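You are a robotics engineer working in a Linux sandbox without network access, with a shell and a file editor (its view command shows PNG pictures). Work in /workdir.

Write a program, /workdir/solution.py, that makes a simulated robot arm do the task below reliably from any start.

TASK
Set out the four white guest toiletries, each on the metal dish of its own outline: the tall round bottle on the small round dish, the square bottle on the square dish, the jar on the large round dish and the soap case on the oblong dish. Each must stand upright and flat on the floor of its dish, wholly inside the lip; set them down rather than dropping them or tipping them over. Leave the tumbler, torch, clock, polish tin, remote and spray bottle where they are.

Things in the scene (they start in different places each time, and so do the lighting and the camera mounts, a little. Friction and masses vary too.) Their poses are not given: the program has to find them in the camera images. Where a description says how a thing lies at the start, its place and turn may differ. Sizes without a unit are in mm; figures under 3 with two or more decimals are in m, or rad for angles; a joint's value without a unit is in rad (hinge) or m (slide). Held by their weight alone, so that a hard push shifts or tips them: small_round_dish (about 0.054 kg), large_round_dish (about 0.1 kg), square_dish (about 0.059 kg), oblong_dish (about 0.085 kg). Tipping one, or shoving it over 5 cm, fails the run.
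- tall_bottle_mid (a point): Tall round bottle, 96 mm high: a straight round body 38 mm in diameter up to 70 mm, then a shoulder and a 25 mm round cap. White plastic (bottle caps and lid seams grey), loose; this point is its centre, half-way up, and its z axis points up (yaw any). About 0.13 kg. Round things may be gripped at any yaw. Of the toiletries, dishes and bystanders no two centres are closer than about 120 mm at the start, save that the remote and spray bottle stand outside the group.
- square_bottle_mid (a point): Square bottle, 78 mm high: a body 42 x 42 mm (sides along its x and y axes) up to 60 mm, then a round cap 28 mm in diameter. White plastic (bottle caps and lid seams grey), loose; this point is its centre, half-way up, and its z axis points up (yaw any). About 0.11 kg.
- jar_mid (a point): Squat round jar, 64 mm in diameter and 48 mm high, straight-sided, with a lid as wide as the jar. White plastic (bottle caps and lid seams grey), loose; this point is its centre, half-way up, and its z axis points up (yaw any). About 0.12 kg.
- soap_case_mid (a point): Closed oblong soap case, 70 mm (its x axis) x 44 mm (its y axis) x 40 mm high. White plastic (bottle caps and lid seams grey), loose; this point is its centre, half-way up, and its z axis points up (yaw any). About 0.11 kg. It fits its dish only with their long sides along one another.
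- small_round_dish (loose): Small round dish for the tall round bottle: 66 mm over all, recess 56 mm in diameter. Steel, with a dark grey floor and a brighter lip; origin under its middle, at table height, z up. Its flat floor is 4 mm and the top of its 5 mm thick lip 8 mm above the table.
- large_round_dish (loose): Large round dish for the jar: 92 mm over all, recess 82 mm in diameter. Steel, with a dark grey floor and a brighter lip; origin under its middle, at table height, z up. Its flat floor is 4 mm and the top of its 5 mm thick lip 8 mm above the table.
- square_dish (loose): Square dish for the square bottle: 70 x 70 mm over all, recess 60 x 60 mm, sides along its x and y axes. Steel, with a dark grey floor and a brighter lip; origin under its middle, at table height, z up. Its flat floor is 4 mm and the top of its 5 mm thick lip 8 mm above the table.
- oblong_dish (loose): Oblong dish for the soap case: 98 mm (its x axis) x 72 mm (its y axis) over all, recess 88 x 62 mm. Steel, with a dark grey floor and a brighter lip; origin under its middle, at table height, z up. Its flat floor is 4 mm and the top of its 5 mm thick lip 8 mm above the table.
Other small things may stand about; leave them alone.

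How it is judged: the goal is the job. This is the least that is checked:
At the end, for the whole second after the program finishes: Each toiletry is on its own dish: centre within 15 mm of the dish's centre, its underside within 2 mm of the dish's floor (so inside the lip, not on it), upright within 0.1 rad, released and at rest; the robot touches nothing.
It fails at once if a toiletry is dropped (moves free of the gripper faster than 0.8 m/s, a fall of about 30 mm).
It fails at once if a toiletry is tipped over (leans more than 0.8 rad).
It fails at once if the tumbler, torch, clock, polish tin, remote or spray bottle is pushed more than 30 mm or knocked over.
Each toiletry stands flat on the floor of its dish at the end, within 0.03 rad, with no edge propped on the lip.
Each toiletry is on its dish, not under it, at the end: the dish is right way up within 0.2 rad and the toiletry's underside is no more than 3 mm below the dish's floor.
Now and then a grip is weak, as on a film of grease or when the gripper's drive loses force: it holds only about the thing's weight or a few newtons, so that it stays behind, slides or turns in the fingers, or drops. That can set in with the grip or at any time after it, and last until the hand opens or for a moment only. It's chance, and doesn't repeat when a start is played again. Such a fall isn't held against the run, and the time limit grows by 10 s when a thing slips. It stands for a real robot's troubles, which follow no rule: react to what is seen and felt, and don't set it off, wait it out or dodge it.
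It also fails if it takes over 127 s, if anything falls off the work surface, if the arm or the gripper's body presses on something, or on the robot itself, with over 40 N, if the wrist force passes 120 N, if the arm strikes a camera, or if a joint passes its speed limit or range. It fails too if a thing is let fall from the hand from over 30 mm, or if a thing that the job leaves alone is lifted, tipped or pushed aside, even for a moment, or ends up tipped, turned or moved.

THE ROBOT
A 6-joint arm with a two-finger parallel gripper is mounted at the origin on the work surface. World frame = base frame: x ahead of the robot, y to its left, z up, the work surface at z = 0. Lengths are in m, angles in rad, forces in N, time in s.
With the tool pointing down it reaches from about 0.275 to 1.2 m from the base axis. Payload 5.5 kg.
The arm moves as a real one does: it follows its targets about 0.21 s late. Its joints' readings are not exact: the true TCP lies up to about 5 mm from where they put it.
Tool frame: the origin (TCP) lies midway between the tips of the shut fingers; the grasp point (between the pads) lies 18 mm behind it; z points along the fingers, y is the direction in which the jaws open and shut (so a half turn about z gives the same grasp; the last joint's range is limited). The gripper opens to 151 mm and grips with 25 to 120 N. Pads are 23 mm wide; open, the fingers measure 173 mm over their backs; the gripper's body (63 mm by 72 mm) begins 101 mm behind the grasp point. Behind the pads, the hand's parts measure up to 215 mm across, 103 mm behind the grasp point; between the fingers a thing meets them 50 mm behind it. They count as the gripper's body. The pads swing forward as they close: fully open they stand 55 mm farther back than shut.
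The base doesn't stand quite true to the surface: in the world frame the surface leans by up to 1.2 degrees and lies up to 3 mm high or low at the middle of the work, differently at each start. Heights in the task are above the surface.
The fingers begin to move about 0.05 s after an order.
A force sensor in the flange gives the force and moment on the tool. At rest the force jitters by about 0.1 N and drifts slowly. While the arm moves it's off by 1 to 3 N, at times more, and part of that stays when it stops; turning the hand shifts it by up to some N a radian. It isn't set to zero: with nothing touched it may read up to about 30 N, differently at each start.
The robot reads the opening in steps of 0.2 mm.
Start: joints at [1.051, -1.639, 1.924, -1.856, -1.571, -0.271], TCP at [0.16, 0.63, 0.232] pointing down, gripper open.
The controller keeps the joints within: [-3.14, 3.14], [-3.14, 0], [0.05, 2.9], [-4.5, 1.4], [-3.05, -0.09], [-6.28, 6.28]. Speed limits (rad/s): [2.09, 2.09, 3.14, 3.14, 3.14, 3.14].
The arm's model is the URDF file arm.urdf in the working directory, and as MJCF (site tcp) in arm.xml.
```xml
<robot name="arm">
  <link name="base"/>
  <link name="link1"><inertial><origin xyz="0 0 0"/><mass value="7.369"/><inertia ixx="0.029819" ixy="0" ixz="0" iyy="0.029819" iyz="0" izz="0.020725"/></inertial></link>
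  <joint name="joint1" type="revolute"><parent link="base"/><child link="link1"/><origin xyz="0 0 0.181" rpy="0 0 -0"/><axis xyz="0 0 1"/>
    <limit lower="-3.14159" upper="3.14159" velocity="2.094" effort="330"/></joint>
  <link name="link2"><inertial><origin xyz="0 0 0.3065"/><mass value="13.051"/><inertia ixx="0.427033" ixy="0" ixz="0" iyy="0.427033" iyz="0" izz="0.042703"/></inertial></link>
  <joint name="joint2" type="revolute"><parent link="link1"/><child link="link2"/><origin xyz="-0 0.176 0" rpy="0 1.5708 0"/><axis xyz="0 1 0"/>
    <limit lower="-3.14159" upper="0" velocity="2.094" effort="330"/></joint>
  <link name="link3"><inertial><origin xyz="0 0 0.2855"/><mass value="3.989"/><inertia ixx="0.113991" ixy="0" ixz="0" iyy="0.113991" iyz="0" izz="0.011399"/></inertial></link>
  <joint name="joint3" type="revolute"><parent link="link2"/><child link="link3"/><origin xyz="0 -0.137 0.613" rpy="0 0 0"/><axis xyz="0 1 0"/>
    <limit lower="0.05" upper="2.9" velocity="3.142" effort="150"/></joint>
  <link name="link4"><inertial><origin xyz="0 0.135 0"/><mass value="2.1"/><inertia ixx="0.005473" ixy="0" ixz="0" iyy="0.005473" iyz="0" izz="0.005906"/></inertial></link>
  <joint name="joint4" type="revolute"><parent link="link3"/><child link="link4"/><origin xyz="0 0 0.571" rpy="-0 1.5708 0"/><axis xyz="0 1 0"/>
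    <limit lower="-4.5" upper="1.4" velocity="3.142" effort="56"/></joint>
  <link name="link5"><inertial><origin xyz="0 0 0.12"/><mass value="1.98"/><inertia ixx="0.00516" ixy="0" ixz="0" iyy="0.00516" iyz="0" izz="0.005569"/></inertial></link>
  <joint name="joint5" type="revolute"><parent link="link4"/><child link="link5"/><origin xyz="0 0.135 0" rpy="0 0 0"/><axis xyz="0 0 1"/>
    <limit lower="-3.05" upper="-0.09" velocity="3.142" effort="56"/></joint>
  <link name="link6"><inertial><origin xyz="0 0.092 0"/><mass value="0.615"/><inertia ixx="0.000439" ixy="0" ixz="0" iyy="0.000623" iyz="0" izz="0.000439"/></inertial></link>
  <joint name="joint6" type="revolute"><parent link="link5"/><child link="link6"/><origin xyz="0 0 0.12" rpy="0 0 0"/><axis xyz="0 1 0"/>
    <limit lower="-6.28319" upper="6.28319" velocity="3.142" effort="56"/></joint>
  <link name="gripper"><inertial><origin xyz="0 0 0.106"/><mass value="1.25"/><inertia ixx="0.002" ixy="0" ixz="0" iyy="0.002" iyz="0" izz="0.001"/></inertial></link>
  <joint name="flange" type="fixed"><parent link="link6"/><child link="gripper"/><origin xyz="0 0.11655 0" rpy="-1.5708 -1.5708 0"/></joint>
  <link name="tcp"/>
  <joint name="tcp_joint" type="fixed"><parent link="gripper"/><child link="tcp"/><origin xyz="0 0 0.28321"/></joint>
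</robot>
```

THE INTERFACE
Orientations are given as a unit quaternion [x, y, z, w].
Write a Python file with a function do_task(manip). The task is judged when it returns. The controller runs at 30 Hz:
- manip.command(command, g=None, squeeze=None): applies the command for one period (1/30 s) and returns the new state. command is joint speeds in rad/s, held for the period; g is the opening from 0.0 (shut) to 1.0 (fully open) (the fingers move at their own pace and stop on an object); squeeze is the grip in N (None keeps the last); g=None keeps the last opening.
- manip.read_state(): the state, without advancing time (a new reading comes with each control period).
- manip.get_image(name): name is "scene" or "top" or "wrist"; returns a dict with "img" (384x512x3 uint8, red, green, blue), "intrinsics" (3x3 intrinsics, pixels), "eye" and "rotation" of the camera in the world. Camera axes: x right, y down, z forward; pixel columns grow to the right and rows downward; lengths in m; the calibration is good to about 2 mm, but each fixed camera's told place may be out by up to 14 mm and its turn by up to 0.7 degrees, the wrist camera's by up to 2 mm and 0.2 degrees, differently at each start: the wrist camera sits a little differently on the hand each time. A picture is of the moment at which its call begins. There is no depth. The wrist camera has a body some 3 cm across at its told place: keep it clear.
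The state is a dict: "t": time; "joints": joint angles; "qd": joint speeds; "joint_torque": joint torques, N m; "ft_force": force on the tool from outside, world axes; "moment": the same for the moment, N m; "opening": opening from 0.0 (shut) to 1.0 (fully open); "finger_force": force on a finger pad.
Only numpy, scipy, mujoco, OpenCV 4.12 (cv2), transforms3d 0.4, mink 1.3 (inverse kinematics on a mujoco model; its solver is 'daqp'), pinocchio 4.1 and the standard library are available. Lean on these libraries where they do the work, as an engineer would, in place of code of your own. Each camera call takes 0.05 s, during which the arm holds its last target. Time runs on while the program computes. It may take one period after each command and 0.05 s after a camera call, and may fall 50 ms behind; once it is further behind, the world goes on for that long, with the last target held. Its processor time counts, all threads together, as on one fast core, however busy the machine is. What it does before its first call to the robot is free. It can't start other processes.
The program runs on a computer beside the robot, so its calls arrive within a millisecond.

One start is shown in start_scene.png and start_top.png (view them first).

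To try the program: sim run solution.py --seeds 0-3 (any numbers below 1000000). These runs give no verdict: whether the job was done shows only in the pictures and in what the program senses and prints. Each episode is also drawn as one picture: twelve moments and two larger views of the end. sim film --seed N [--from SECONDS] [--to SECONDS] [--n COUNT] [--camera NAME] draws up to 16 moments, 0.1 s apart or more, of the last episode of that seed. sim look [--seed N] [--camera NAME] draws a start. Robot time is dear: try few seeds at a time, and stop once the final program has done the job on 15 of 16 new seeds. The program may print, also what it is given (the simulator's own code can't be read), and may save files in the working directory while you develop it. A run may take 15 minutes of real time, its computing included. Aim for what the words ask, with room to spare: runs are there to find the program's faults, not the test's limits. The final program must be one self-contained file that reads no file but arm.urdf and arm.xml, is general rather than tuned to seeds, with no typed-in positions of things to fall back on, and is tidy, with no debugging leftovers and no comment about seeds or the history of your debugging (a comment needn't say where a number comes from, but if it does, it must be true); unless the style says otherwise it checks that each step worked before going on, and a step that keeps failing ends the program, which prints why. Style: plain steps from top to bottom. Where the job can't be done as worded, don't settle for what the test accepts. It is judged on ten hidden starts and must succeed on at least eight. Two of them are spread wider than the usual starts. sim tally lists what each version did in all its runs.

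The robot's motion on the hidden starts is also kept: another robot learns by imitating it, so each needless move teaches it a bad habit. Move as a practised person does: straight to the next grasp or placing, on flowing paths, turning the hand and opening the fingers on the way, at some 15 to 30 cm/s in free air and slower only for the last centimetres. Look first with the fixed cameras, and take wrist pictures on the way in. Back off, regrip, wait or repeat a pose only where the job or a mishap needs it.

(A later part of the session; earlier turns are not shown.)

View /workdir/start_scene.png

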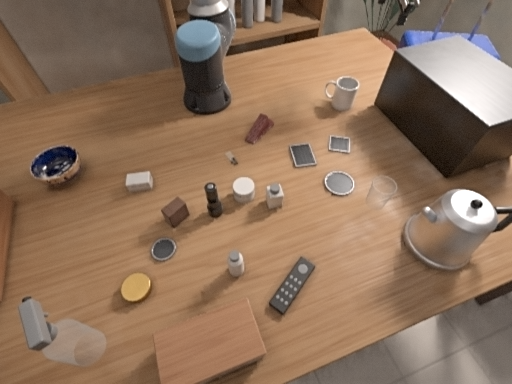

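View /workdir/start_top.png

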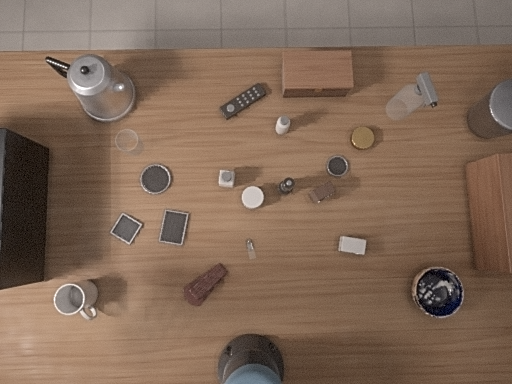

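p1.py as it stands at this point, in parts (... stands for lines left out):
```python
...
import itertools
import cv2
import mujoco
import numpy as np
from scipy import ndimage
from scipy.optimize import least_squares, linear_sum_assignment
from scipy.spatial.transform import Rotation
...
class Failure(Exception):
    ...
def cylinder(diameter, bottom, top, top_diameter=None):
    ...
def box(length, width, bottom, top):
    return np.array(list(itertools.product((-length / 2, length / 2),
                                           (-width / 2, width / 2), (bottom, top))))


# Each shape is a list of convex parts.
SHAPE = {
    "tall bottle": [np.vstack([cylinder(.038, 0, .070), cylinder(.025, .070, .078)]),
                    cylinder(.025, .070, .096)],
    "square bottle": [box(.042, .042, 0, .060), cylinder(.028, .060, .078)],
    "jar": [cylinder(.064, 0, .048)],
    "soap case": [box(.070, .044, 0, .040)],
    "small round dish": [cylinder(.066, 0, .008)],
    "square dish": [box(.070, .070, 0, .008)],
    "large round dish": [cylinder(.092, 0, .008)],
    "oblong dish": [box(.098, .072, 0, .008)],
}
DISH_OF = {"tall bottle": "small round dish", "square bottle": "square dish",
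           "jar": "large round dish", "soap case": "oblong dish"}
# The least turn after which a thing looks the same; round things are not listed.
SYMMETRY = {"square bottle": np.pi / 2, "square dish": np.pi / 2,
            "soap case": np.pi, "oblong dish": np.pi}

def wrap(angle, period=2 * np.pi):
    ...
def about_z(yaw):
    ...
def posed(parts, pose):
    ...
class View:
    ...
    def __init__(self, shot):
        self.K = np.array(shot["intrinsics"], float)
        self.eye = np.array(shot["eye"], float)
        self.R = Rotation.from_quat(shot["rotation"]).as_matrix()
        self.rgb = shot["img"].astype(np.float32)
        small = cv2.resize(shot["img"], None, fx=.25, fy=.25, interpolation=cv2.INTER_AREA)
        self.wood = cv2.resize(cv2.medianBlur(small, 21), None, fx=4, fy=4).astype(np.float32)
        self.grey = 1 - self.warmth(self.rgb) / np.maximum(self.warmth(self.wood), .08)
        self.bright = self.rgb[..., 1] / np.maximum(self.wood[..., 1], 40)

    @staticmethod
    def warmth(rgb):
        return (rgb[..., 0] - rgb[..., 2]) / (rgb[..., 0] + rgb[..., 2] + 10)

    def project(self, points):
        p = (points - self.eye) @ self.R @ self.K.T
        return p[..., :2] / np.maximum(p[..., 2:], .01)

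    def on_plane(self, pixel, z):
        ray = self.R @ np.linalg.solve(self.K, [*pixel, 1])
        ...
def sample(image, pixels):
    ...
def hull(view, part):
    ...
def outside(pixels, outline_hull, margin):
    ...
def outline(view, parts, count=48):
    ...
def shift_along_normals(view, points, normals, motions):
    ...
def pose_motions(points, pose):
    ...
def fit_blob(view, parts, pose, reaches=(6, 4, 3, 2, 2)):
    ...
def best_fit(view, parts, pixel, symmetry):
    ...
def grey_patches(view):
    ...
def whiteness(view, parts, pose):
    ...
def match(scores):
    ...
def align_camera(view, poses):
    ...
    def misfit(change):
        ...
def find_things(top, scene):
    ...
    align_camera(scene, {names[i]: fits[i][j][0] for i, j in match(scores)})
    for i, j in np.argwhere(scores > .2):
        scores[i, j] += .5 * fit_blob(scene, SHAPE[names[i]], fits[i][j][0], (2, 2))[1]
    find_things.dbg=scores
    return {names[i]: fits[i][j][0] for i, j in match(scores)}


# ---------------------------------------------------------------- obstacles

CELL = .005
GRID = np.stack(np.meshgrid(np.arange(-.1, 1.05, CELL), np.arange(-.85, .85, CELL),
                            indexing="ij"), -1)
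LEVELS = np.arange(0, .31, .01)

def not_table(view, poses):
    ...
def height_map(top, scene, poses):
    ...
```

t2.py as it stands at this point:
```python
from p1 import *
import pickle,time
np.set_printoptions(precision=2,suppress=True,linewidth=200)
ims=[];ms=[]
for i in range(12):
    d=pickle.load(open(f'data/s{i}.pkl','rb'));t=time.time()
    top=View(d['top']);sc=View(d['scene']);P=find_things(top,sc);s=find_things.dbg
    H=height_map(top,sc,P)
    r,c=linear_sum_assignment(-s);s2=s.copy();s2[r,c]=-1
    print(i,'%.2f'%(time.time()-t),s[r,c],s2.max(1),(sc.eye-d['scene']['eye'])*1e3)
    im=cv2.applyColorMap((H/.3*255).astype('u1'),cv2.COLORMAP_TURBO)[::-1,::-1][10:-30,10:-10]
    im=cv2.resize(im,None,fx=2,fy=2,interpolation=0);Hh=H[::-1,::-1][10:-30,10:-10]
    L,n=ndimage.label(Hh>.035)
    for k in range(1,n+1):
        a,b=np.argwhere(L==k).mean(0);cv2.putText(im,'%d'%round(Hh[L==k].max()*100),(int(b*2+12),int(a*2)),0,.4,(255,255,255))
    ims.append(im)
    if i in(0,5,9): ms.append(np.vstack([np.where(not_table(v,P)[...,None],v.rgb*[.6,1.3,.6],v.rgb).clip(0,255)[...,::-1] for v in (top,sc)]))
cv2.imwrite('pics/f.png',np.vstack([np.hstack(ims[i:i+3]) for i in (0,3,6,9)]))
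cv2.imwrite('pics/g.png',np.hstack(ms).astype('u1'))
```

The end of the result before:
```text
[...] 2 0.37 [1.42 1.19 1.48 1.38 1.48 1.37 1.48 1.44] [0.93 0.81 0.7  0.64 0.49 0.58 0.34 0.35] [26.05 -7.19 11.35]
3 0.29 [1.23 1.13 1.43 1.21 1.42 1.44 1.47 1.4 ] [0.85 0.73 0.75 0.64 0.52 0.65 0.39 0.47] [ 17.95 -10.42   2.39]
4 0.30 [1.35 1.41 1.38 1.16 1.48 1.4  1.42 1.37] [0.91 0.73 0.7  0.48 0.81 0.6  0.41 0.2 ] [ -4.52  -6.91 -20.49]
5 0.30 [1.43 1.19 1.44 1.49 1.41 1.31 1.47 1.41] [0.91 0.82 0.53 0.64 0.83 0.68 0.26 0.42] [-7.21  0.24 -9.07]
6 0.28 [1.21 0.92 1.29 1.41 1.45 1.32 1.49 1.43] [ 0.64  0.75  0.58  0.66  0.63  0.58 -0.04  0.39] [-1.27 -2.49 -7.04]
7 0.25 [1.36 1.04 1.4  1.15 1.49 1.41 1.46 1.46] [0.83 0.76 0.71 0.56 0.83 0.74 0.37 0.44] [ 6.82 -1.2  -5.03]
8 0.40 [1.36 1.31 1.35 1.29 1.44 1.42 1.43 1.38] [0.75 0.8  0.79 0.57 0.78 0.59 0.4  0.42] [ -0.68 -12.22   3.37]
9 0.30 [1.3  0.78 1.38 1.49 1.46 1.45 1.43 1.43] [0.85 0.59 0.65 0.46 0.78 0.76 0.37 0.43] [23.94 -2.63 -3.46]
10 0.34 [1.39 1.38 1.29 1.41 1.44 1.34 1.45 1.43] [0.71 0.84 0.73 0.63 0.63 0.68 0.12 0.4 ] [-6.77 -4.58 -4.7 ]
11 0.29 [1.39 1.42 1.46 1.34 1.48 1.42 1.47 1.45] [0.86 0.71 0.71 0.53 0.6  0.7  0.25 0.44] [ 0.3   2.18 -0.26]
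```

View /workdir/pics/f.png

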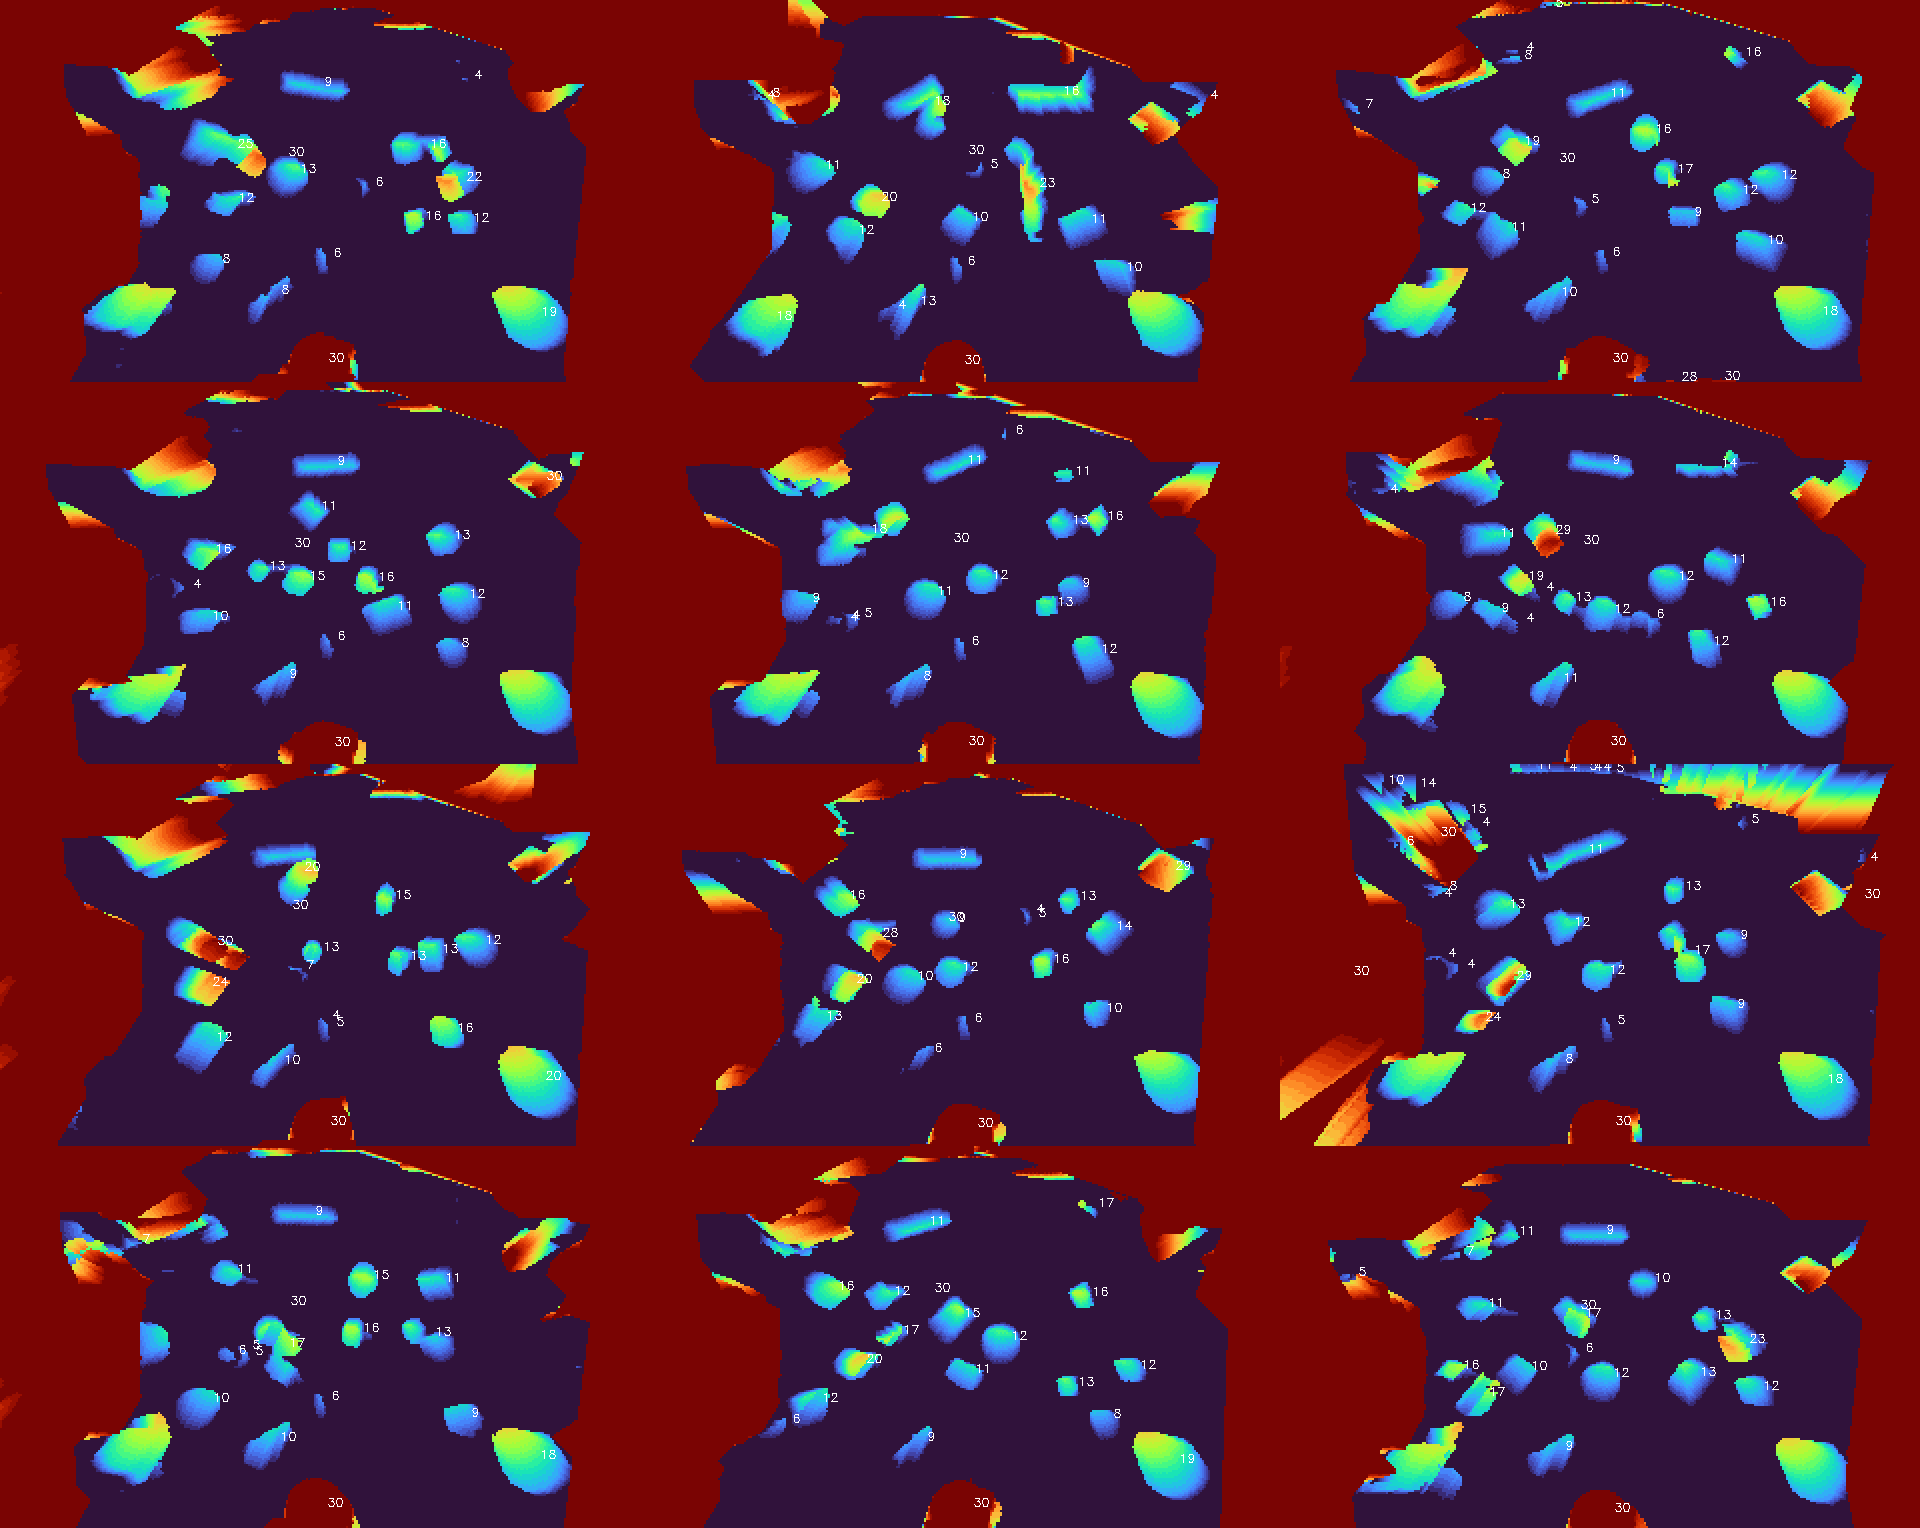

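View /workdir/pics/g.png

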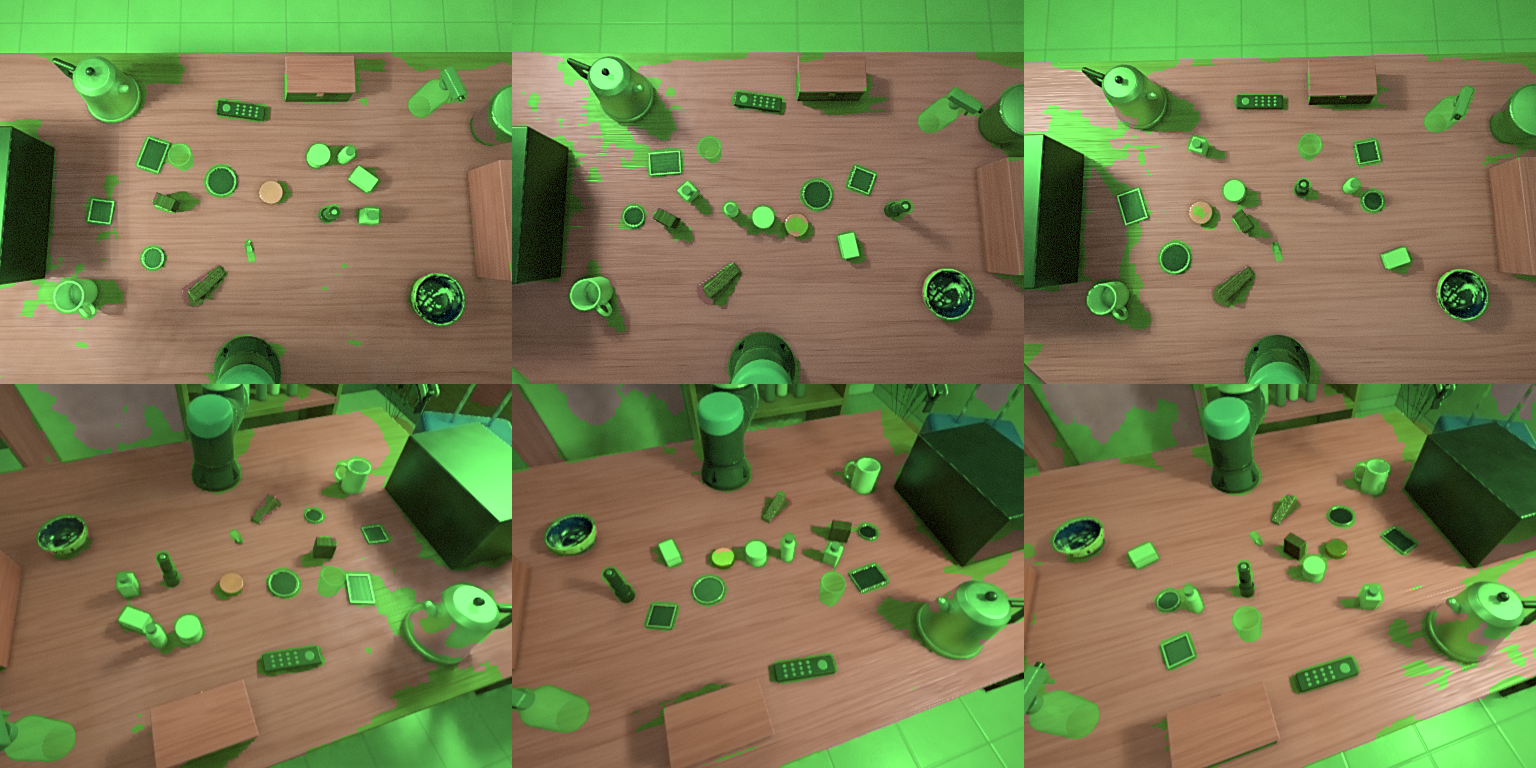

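```bash
cd /workdir; cat > t3.py <<'E'
from p1 import *
import pickle
rows=[]
for i,n in ((1,'top'),(5,'top'),(6,'top'),(9,'top'),(1,'scene'),(6,'scene')):
    v=View(pickle.load(open(f'data/s{i}.pkl','rb'))[n])
    rgb=cv2.GaussianBlur(v.rgb,(0,0),.8)
    L=np.log(rgb+5)-np.log(v.wood+5)
    mag=L[...,0]*.55+L[...,2]*.45-L[...,1]
    a=cv2.applyColorMap(np.clip(128+mag*1280,0,255).astype('u1'),cv2.COLORMAP_TURBO)
    b=cv2.applyColorMap(np.clip(np.floor(np.exp(L[...,0])*10)*25.5,0,255).astype('u1'),cv2.COLORMAP_TURBO)
    rows.append(np.hstack([x[50:310] for x in (v.rgb[...,::-1].astype('u1'),a,b)]))
rows.append(cv2.resize(cv2.applyColorMap((np.arange(11)*25.5).astype('u1')[None],cv2.COLORMAP_TURBO),(1536,20),interpolation=0))
cv2.imwrite('pics/g.png',np.vstack(rows))
E
python t3.py
```

View /workdir/pics/g.png

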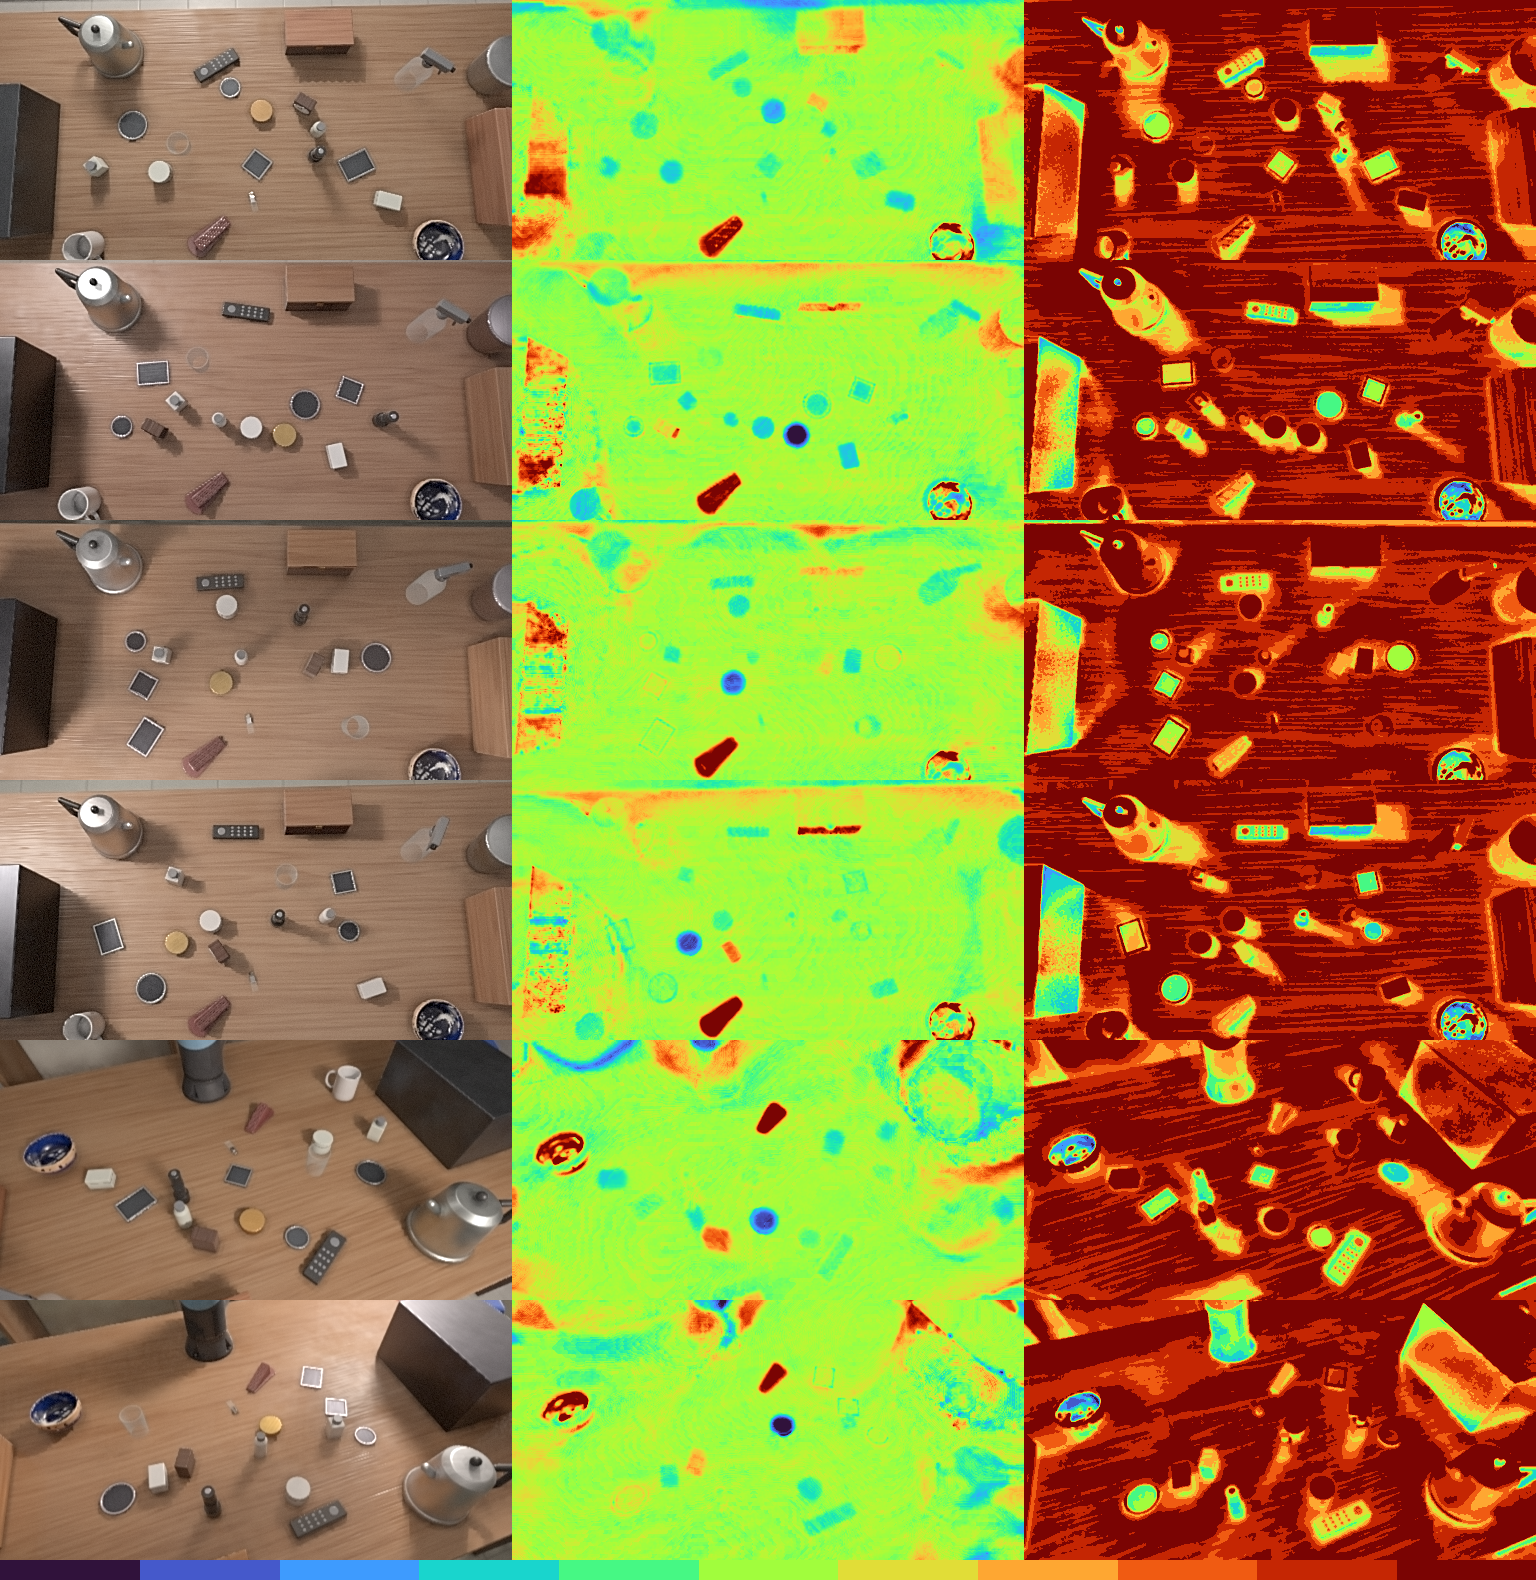

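```bash
cd /workdir; python - <<'E'
s=open('p1.py').read()
s=s.replace('''        self.wood = cv2.resize(cv2.medianBlur(small, 21), None, fx=4, fy=4).astype(np.float32)
''','''        self.wood = cv2.resize(self.bare_wood(small.astype(np.float32)), None, fx=4, fy=4)
''').replace('''    def project(self''','''    def bare_wood(self, rgb):
        """The picture as it would be with nothing on the table."""
        warmth, red = self.warmth(rgb), rgb[..., 0]
        is_wood = (warmth > .4 * np.percentile(warmth, 60)) & (red > .4 * np.median(red))
        weight = is_wood.astype(np.float32) + 1e-3
        filling = cv2.blur(rgb * weight[..., None], (31, 31)) / cv2.blur(weight, (31, 31))[..., None]
        filled = np.where(is_wood[..., None], rgb, filling).astype(np.uint8)
        return cv2.medianBlur(filled, 21).astype(np.float32)

    def project(self''')
s=s[:s.index('# ---------------------------------------------------------------- obstacles')]
open('p1.py','w').write(s)
E
cat > p2.py <<'E'
# ---------------------------------------------------------------- obstacles

CELL = .005


def not_table(view):
    """Which pixels show something other than wood in light or shade."""
    rgb = cv2.GaussianBlur(view.rgb, (0, 0), 1)
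    tint = np.log((rgb + 5) / (view.wood + 5)) @ np.float32([.55, -1, .45])
    mask = ((cv2.GaussianBlur(view.grey, (0, 0), 1) > .11) | (np.abs(tint) > .014)
            | (rgb[..., 0] < .5 * view.wood[..., 0]))
    mask = cv2.morphologyEx(mask.astype(np.uint8), cv2.MORPH_CLOSE, np.ones((5, 5)))
    _, gaps, stats, _ = cv2.connectedComponentsWithStats(1 - mask, connectivity=4)
    mask[stats[gaps, cv2.CC_STAT_AREA] < 600] = 1
    return mask


def find_obstacles(top, scene, poses):
    """Columns [x, y, height] that may hold something, carved out with both fixed pictures."""
    top_mask = not_table(top)
    for name, pose in poses.items():
        corners = np.int32(np.round(hull(top, np.vstack(posed(SHAPE[name], pose)))[1]))
        cv2.fillConvexPoly(top_mask, corners, 0)
        cv2.polylines(top_mask, [corners], True, 0, 4)
    top_mask = cv2.morphologyEx(top_mask, cv2.MORPH_OPEN, np.ones((3, 3)))
    x, y = np.meshgrid(np.arange(-.1, 1.05, CELL), np.arange(-.85, .85, CELL))
    heights, footing = np.zeros(x.shape), np.ones(x.shape, bool)
    for z in np.arange(.01, .245, .01):
        for view, mask in ((top, top_mask), (scene, not_table(scene))) if z < .015 else views:
            corner = [x[0, 0], y[0, 0], z] - view.eye
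            to_pixels = view.K @ view.R.T @ np.column_stack([[CELL, 0, 0], [0, CELL, 0], corner])
            footing &= cv2.warpPerspective(mask, to_pixels, x.shape[::-1], borderValue=1,
                                           flags=cv2.WARP_INVERSE_MAP | cv2.INTER_NEAREST) > 0
        heights[footing] = z
        footing = ndimage.binary_dilation(footing)
    return np.stack([x, y, heights], -1)[heights > 0]


E
python - <<'E'
s=open('/workdir/p2.py').read()
s=s.replace("((top, top_mask), (scene, not_table(scene))) if z < .015 else views","((top, top_mask), (scene, scene_mask))").replace("top_mask = not_table(top)","top_mask, scene_mask = not_table(top), not_table(scene)")
open('/workdir/p2.py','w').write(s)
E
cat > t2.py <<'E'
exec(open('p1.py').read()+open('p2.py').read())
import pickle,time
np.set_printoptions(precision=2,suppress=True,linewidth=200)
ims=[];ms=[]
for i in range(12):
    d=pickle.load(open(f'data/s{i}.pkl','rb'));t=time.time()
    top=View(d['top']);sc=View(d['scene']);P=find_things(top,sc);s=find_things.dbg
    O=find_obstacles(top,sc,P)
    H=np.zeros((231,341));H[np.round((O[:,0]+.1)/CELL).astype(int),np.round((O[:,1]+.85)/CELL).astype(int)]=O[:,2]
    r,c=linear_sum_assignment(-s);s2=s.copy();s2[r,c]=-1
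    print(i,'%.2f'%(time.time()-t),s[r,c],s2.max(1),len(O))
    im=cv2.applyColorMap((H/.25*255).astype('u1'),cv2.COLORMAP_TURBO)
    for n,p in P.items(): cv2.circle(im,(int((p[1]+.85)/CELL),int((p[0]+.1)/CELL)),5,(255,255,255),-1 if n in DISH_OF else 1)
    im=cv2.resize(im[::-1,::-1][10:-30,10:-10],None,fx=2,fy=2,interpolation=0);Hh=H[::-1,::-1][10:-30,10:-10]
    L,n=ndimage.label(Hh>.035)
    for k in range(1,n+1):
        a,b=np.argwhere(L==k).mean(0);cv2.putText(im,'%d'%round(Hh[L==k].max()*100),(int(b*2+12),int(a*2)),0,.4,(255,255,255))
    ims.append(im)
cv2.imwrite('pics/f.png',np.vstack([np.hstack(ims[i:i+3]) for i in (0,3,6,9)]))
E
python t2.py
```

View /workdir/pics/f.png

```text
0 0.40 [1.3  1.46 1.46 1.41 1.44 1.41 1.46 1.33] [0.7  0.76 0.93 0.59 0.49 0.54 0.08 0.45] 37371
1 0.45 [1.33 1.43 1.26 1.47 1.44 1.37 1.49 1.4 ] [0.94 0.69 0.9  0.71 0.71 0.66 0.05 0.19] 36901
2 0.37 [1.42 1.3  1.48 1.39 1.48 1.34 1.48 1.42] [0.82 0.81 0.71 0.65 0.46 0.57 0.03 0.35] 32766
3 0.29 [1.22 1.14 1.44 1.23 1.41 1.43 1.47 1.39] [0.84 0.7  0.74 0.64 0.52 0.65 0.19 0.47] 34383
4 0.30 [1.35 1.42 1.38 1.16 1.47 1.4  1.42 1.37] [0.91 0.72 0.7  0.48 0.81 0.61 0.34 0.2 ] 37824
5 0.33 [1.43 1.19 1.44 1.5  1.41 1.3  1.46 1.38] [0.91 0.83 0.52 0.64 0.83 0.66 0.19 0.44] 34505
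6 0.30 [1.2  0.94 1.3  1.42 1.44 1.22 1.49 1.38] [ 0.64  0.76  0.6   0.66  0.63  0.54 -0.05  0.39] 34815
7 0.43 [1.36 1.06 1.4  1.17 1.49 1.4  1.45 1.46] [0.82 0.76 0.71 0.55 0.83 0.74 0.42 0.44] 33630
8 0.35 [1.36 1.32 1.35 1.29 1.44 1.4  1.37 1.34] [0.73 0.8  0.78 0.58 0.78 0.57 0.08 0.45] 29536
9 0.30 [1.3  0.8  1.38 1.49 1.46 1.44 1.42 1.41] [0.85 0.59 0.65 0.46 0.77 0.76 0.29 0.15] 36290
10 0.39 [1.39 1.38 1.3  1.41 1.44 1.24 1.44 1.43] [0.68 0.84 0.75 0.63 0.61 0.68 0.15 0.41] 34661
11 0.35 [1.38 1.42 1.46 1.35 1.48 1.42 1.45 1.45] [0.88 0.72 0.7  0.54 0.63 0.7  0.06 0.46] 37066
```

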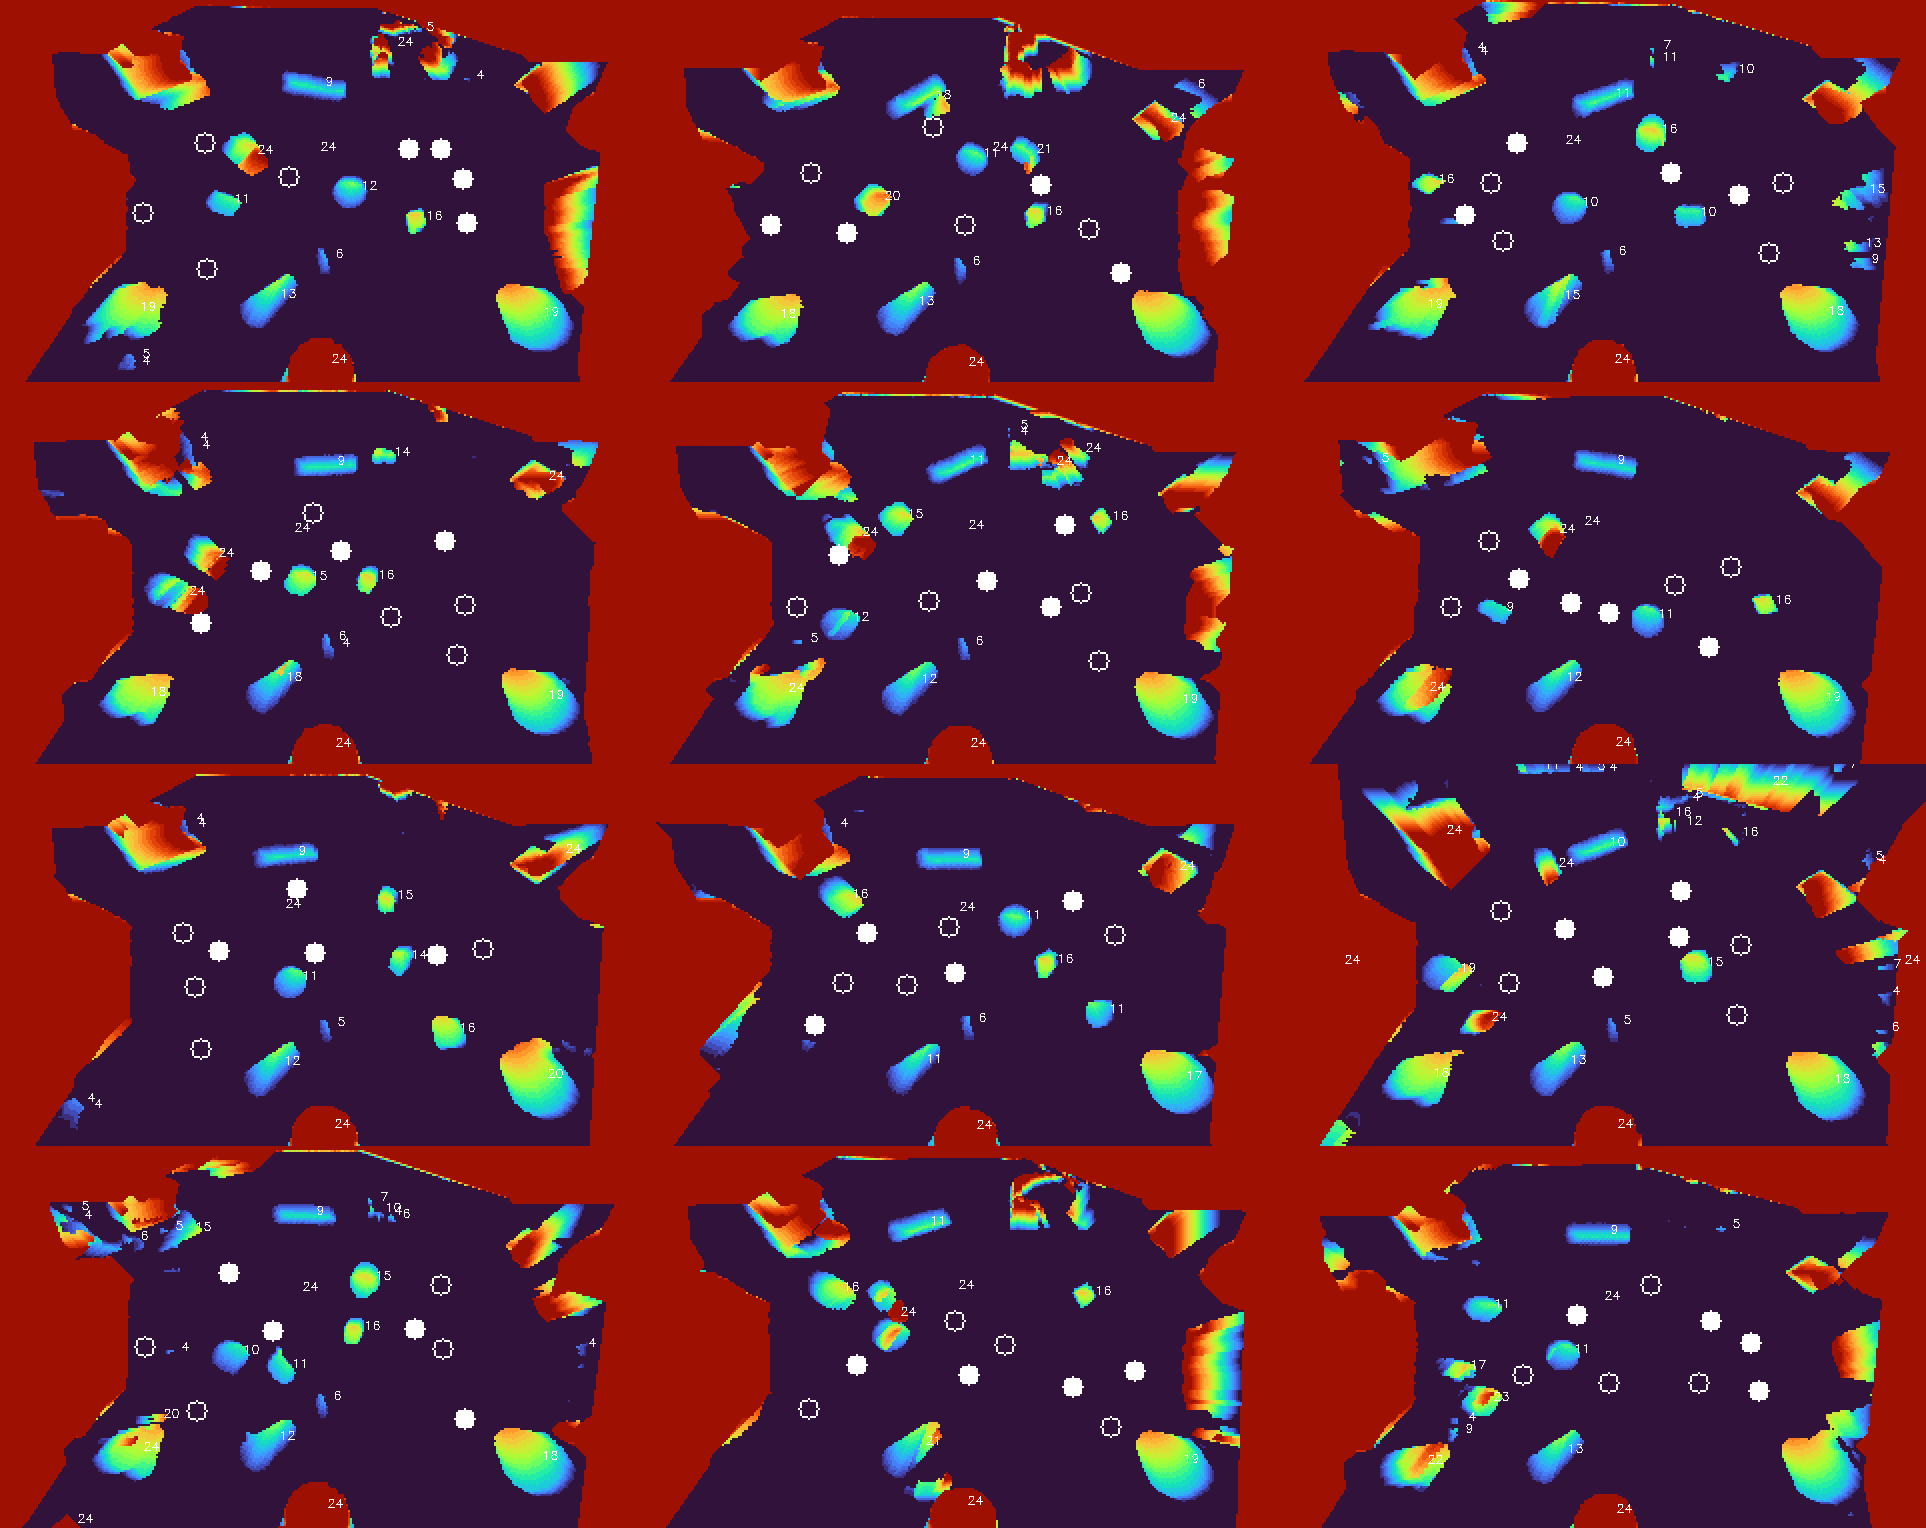

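```bash
cd /workdir; python - <<'E'
s=open('p2.py').read()
s=s.replace('''    x, y = np.meshgrid''','''    _, blobs, stats, _ = cv2.connectedComponentsWithStats(top_mask)
    large = top_mask * (stats[blobs, cv2.CC_STAT_AREA] > 1000)
    x, y = np.meshgrid''').replace('''        for view, mask in ((top, top_mask), (scene''','''        # Carving overstates heights, so small things are taken to be no taller than the torch.
        for view, mask in ((top, top_mask if z < .155 else large), (scene''')
open('p2.py','w').write(s)
E
cat > p3.py <<'E'
def columns(name, pose):
    """A toiletry as obstacle columns."""
    body = SHAPE[name][0]
    x, y = np.meshgrid(*[np.arange(-half, half + 1e-4, CELL) for half in body.max(0)[:2]])
    inside = np.hypot(x, y) <= np.hypot(*body[:, :2].T).max()
    points = np.stack([x, y, np.full(x.shape, HEIGHT[name])], -1)[inside]
    return points @ about_z(pose[3]).T + [pose[0], pose[1], .005]


# ---------------------------------------------------------------- hand

FULL_OPENING = .151
HEIGHT = {name: parts[-1][:, 2].max() for name, parts in SHAPE.items()}
GRIP_HEIGHT = {"tall bottle": .038, "square bottle": .023, "jar": .009, "soap case": .010}
JAW_ROOM = .022
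SQUEEZE = 35
DISH_FLOOR = .004


def pad_lift(opening):
    """How far the pads have swung back from the TCP at an opening."""
    return .0793 - np.sqrt(.0793 ** 2 - (opening / 2) ** 2)


def hand_boxes(opening):
    """Boxes round the hand's parts: middle x, half x, half y and height above the TCP."""
    half, lift = opening / 2, pad_lift(opening)
    return [(0, .012, half + .011, lift), (0, .020, half + .022, lift + .030),
            (0, .022, half + .033, lift + .050), (0, .036, .045, .110), (.06, .060, .025, .200)]


def gaps(obstacles, x, y, yaw, hand_box):
    """The level distance from one box of the hand to each obstacle column."""
    middle, half_x, half_y, _ = hand_box
    local = (obstacles[:, :2] - [x, y]) @ about_z(yaw)[:2, :2] - [middle, 0]
    return np.hypot(*np.maximum(np.abs(local) - [half_x, half_y], 0).T)


def near(obstacles, place, radius):
    return obstacles[np.hypot(*(obstacles[:, :2] - place[:2]).T) < radius]


def crowding(obstacles, pose, opening):
    """A cost that grows steeply as the hand at a pose comes close to obstacles."""
    cost = 0
    for hand_box in hand_boxes(opening):
        high = obstacles[obstacles[:, 2] > pose[2] + hand_box[3] - .01]
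        closeness = np.maximum(1 - gaps(high, pose[0], pose[1], pose[3], hand_box) / .04, 0)
        cost += np.sum(closeness ** 4) ** .5
    return cost


# ---------------------------------------------------------------- motion

PERIOD = 1 / 30
SPEED, TURN_SPEED, ACCELERATION = .28, 1.5, .8


class Arm:
    """Drives the TCP through poses with the hand pointing down."""

    def __init__(self, manip):
        self.model = mujoco.MjModel.from_xml_path("arm.xml")
        self.data = mujoco.MjData(self.model)
        self.manip = manip
        self.state = manip.read_state()
        self.joints = np.array(self.state["joints"])
        self.target = self.pose()

    def forward(self, joints):
        self.data.qpos[:] = joints
        mujoco.mj_kinematics(self.model, self.data)
        mujoco.mj_comPos(self.model, self.data)
        return self.data.site_xpos[0].copy(), self.data.site_xmat[0].reshape(3, 3).copy()

    def pose(self):
        """Where the joint readings put the TCP. The yaw is not wrapped."""
        joints = self.state["joints"]
        position, R = self.forward(joints)
        rough = joints[0] - joints[5]
        return np.append(position, rough + wrap(np.arctan2(R[1, 0], R[0, 0]) - rough))

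    def opening(self):
        return self.state["opening"] * FULL_OPENING

    def step(self, target=None, opening=None):
        """Spend one period moving to a target close by."""
        if target is not None:
            self.target = np.array(target)
        joints, J = self.joints.copy(), np.zeros((6, 6))
        wanted = about_z(self.target[3]) * [1, -1, -1]
        for _ in range(2):
            position, R = self.forward(joints)
            mujoco.mj_jacSite(self.model, self.data, J[:3], J[3:], 0)
            turn = Rotation.from_matrix(wanted @ R.T).as_rotvec()
            joints += np.linalg.solve(J, np.append(self.target[:3] - position, turn))
        speeds = (joints - self.joints) / PERIOD
        speeds /= max(1, np.max(np.abs(speeds) / [1.5, 1.5, 2.3, 2.3, 2.3, 2.5]))
        self.joints += speeds * PERIOD
        g = None if opening is None else opening / FULL_OPENING
        self.state = self.manip.command(speeds, g, SQUEEZE)


def arch(start, end, obstacles, boxes, hang=0):
    """A path up, over the obstacles and straight down; a load may hang below the TCP."""
    u = (1 - np.cos(np.linspace(0, np.pi, 61))) / 2
    path = start + u[:, None] * (end - start)
    length = np.hypot(*(end - start)[:2])
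    # Bow outward where the straight line passes close to the robot's base.
    radius, bow = np.hypot(*path[:, :2].T), 4 * u * (1 - u)
    push = np.max((min(.38, radius[0], radius[-1]) - radius) / np.maximum(bow, .3))
    path[:, :2] *= (1 + max(push, 0) * bow / radius)[:, None]

    obstacles = obstacles[np.all((obstacles[:, :2] > path[:, :2].min(0) - .15)
                                 & (obstacles[:, :2] < path[:, :2].max(0) + .15), 1)]
    from_ends = length * np.minimum(u, 1 - u)
    needed = np.zeros(len(u))
    for i in range(2, len(u) - 2, 2):
        close = near(obstacles, path[i], .15)
        for hand_box in boxes:
            under = gaps(close, *path[i, [0, 1, 3]], hand_box) < min(.02, .004 + from_ends[i])
            needed[i] = max(needed[i], close[under, 2].max(initial=0) + .02 - hand_box[3])
    cruise = max(needed.max() + .01, .13 + hang, start[2])
    rise = np.sqrt(1 - (1 - np.minimum(from_ends / min(.09, length / 2 + 1e-9), 1)) ** 2)
    for half, foot in ((u < .5, start[2]), (u >= .5, end[2])):
        knees = (needed - cruise * rise)[half] / np.maximum(1 - rise[half], 1e-6)
        knee = min(max(knees.max(), foot, .06 + hang), cruise)
        path[half, 2] = knee + (cruise - knee) * rise[half]
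    return np.vstack([start, path, end])


def timed(path, end_speed=0):
    """A path's poses period by period, easing in and out and slowing for bends."""
    def lengths(poses):
        return np.linalg.norm(np.diff(poses, axis=0) * [1, 1, 1, SPEED / TURN_SPEED], axis=1)

    def resample(poses, marks, step):
        at = np.linspace(0, marks[-1], int(marks[-1] / step) + 3)
        return np.stack([np.interp(at, marks, column) for column in poses.T], 1)

    path = resample(path, np.append(0, np.cumsum(lengths(path))), .002)
    padded = np.pad(path, ((16, 16), (0, 0)), "reflect", reflect_type="odd")
    path = ndimage.gaussian_filter1d(padded, 4, axis=0)[16:-16]
    ds = lengths(path) + 1e-9
    bend = np.linalg.norm(np.diff(path[:, :3], 2, axis=0), axis=1) / ds[1:] ** 2
    speed = np.r_[0, np.minimum(SPEED, np.sqrt(1.5 * ACCELERATION / (bend + 1e-9))), end_speed]
    for i in range(len(ds)):
        speed[i + 1] = min(speed[i + 1], np.sqrt(speed[i] ** 2 + 2 * ACCELERATION * ds[i]))
    for i in reversed(range(len(ds))):
        speed[i] = min(speed[i], np.sqrt(speed[i + 1] ** 2 + ACCELERATION * ds[i]))
    times = np.append(0, np.cumsum(2 * ds / (speed[1:] + speed[:-1])))
    return resample(path, times, PERIOD)[1:]


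E
cat > rec.py <<'E'

# ---- development recorder
import pickle, traceback
class _Rec:
    def __init__(s,m): s.m=m; s.states=[]; s.shots=[]; s.last=None
    def read_state(s): s.last=s.m.read_state(); return s.last
    def command(s,c,g=None,squeeze=None):
        s.last=s.m.command(c,g,squeeze); s.states.append(dict(s.last,cmd=np.array(c),g=g)); return s.last
    def get_image(s,n):
        st=s.m.read_state(); x=s.m.get_image(n); s.shots.append(dict(x,name=n,state=st)); return x
_task=do_task
def do_task(m):
    r=_Rec(m)
    try: _task(r)
    except Exception: print(traceback.format_exc())
    f='data/run_%d.pkl'%(abs(int(r.shots[0]['eye'][0]*1e7))%100000)
    print(f); pickle.dump((r.states,r.shots),open(f,'wb'))
E
cat > probe.py <<'E'
def do_task(manip):
    arm=Arm(manip)
    top,scene=View(manip.get_image('top')),View(manip.get_image('scene'))
    P=find_things(top,scene);O=find_obstacles(top,scene,P)
    manip.get_image('wrist')
    left=list(P);ops=[.12,.09,.086,.066,.06,.044,.02,0.]
    while left:
        n=min(left,key=lambda n:np.hypot(*(P[n]-arm.target)[:2]));left.remove(n)
        end=np.r_[P[n][:2],.17,-1.2+.3*len(left)]
        tr=timed(arch(arm.target,end,O,hand_boxes(.08)));op=ops.pop(0)
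        for k,p in enumerate(tr):
            arm.step(p,op)
            if k==len(tr)-12: manip.get_image('wrist')
        for _ in range(12): arm.step()
        manip.get_image('wrist')
        print(n,np.round((arm.pose()-end)*1e3,1),arm.opening(),arm.state['t'])
    manip.get_image('scene');manip.get_image('top')
E
cat p1.py p2.py p3.py probe.py rec.py > dev.py; sim run dev.py --seeds 9
```

```text
seed 9: ran (19.04 s, 0.16 s of it while the program computed)
  peaks (forces smoothed over 0.04 s; joint_speed as a share of its limit): {'wrist_N': 1.53, 'joint_speed': 0.27}
  printed:
    large round dish [-0.   0.   0.3  0.1] 0.11992884615384616 2.8917
    oblong dish [-0.  -0.   0.3 -0. ] 0.09004826923076922 5.3583
    square bottle [-0.1  0.   0.3  0.1] 0.08598288461538461 8.0583
    jar [0.3 0.2 0.  0.6] 0.06606250000000001 9.825
    tall bottle [ 0.   0.3 -0.   0.3] 0.05996442307692308 12.1917
    small round dish [ 0.2  0.2 -0.   1. ] 0.043906153846153845 13.625
    square dish [-0.3 -0.  -0.   0.7] 0.019920384615384614 15.2917
    soap case [0.4 0.  0.  0.3] 0.0 17.5917
    data/run_68662.pkl
seed 9 drawn, picture: /workdir/pics/film_13_9.png
1 run
```

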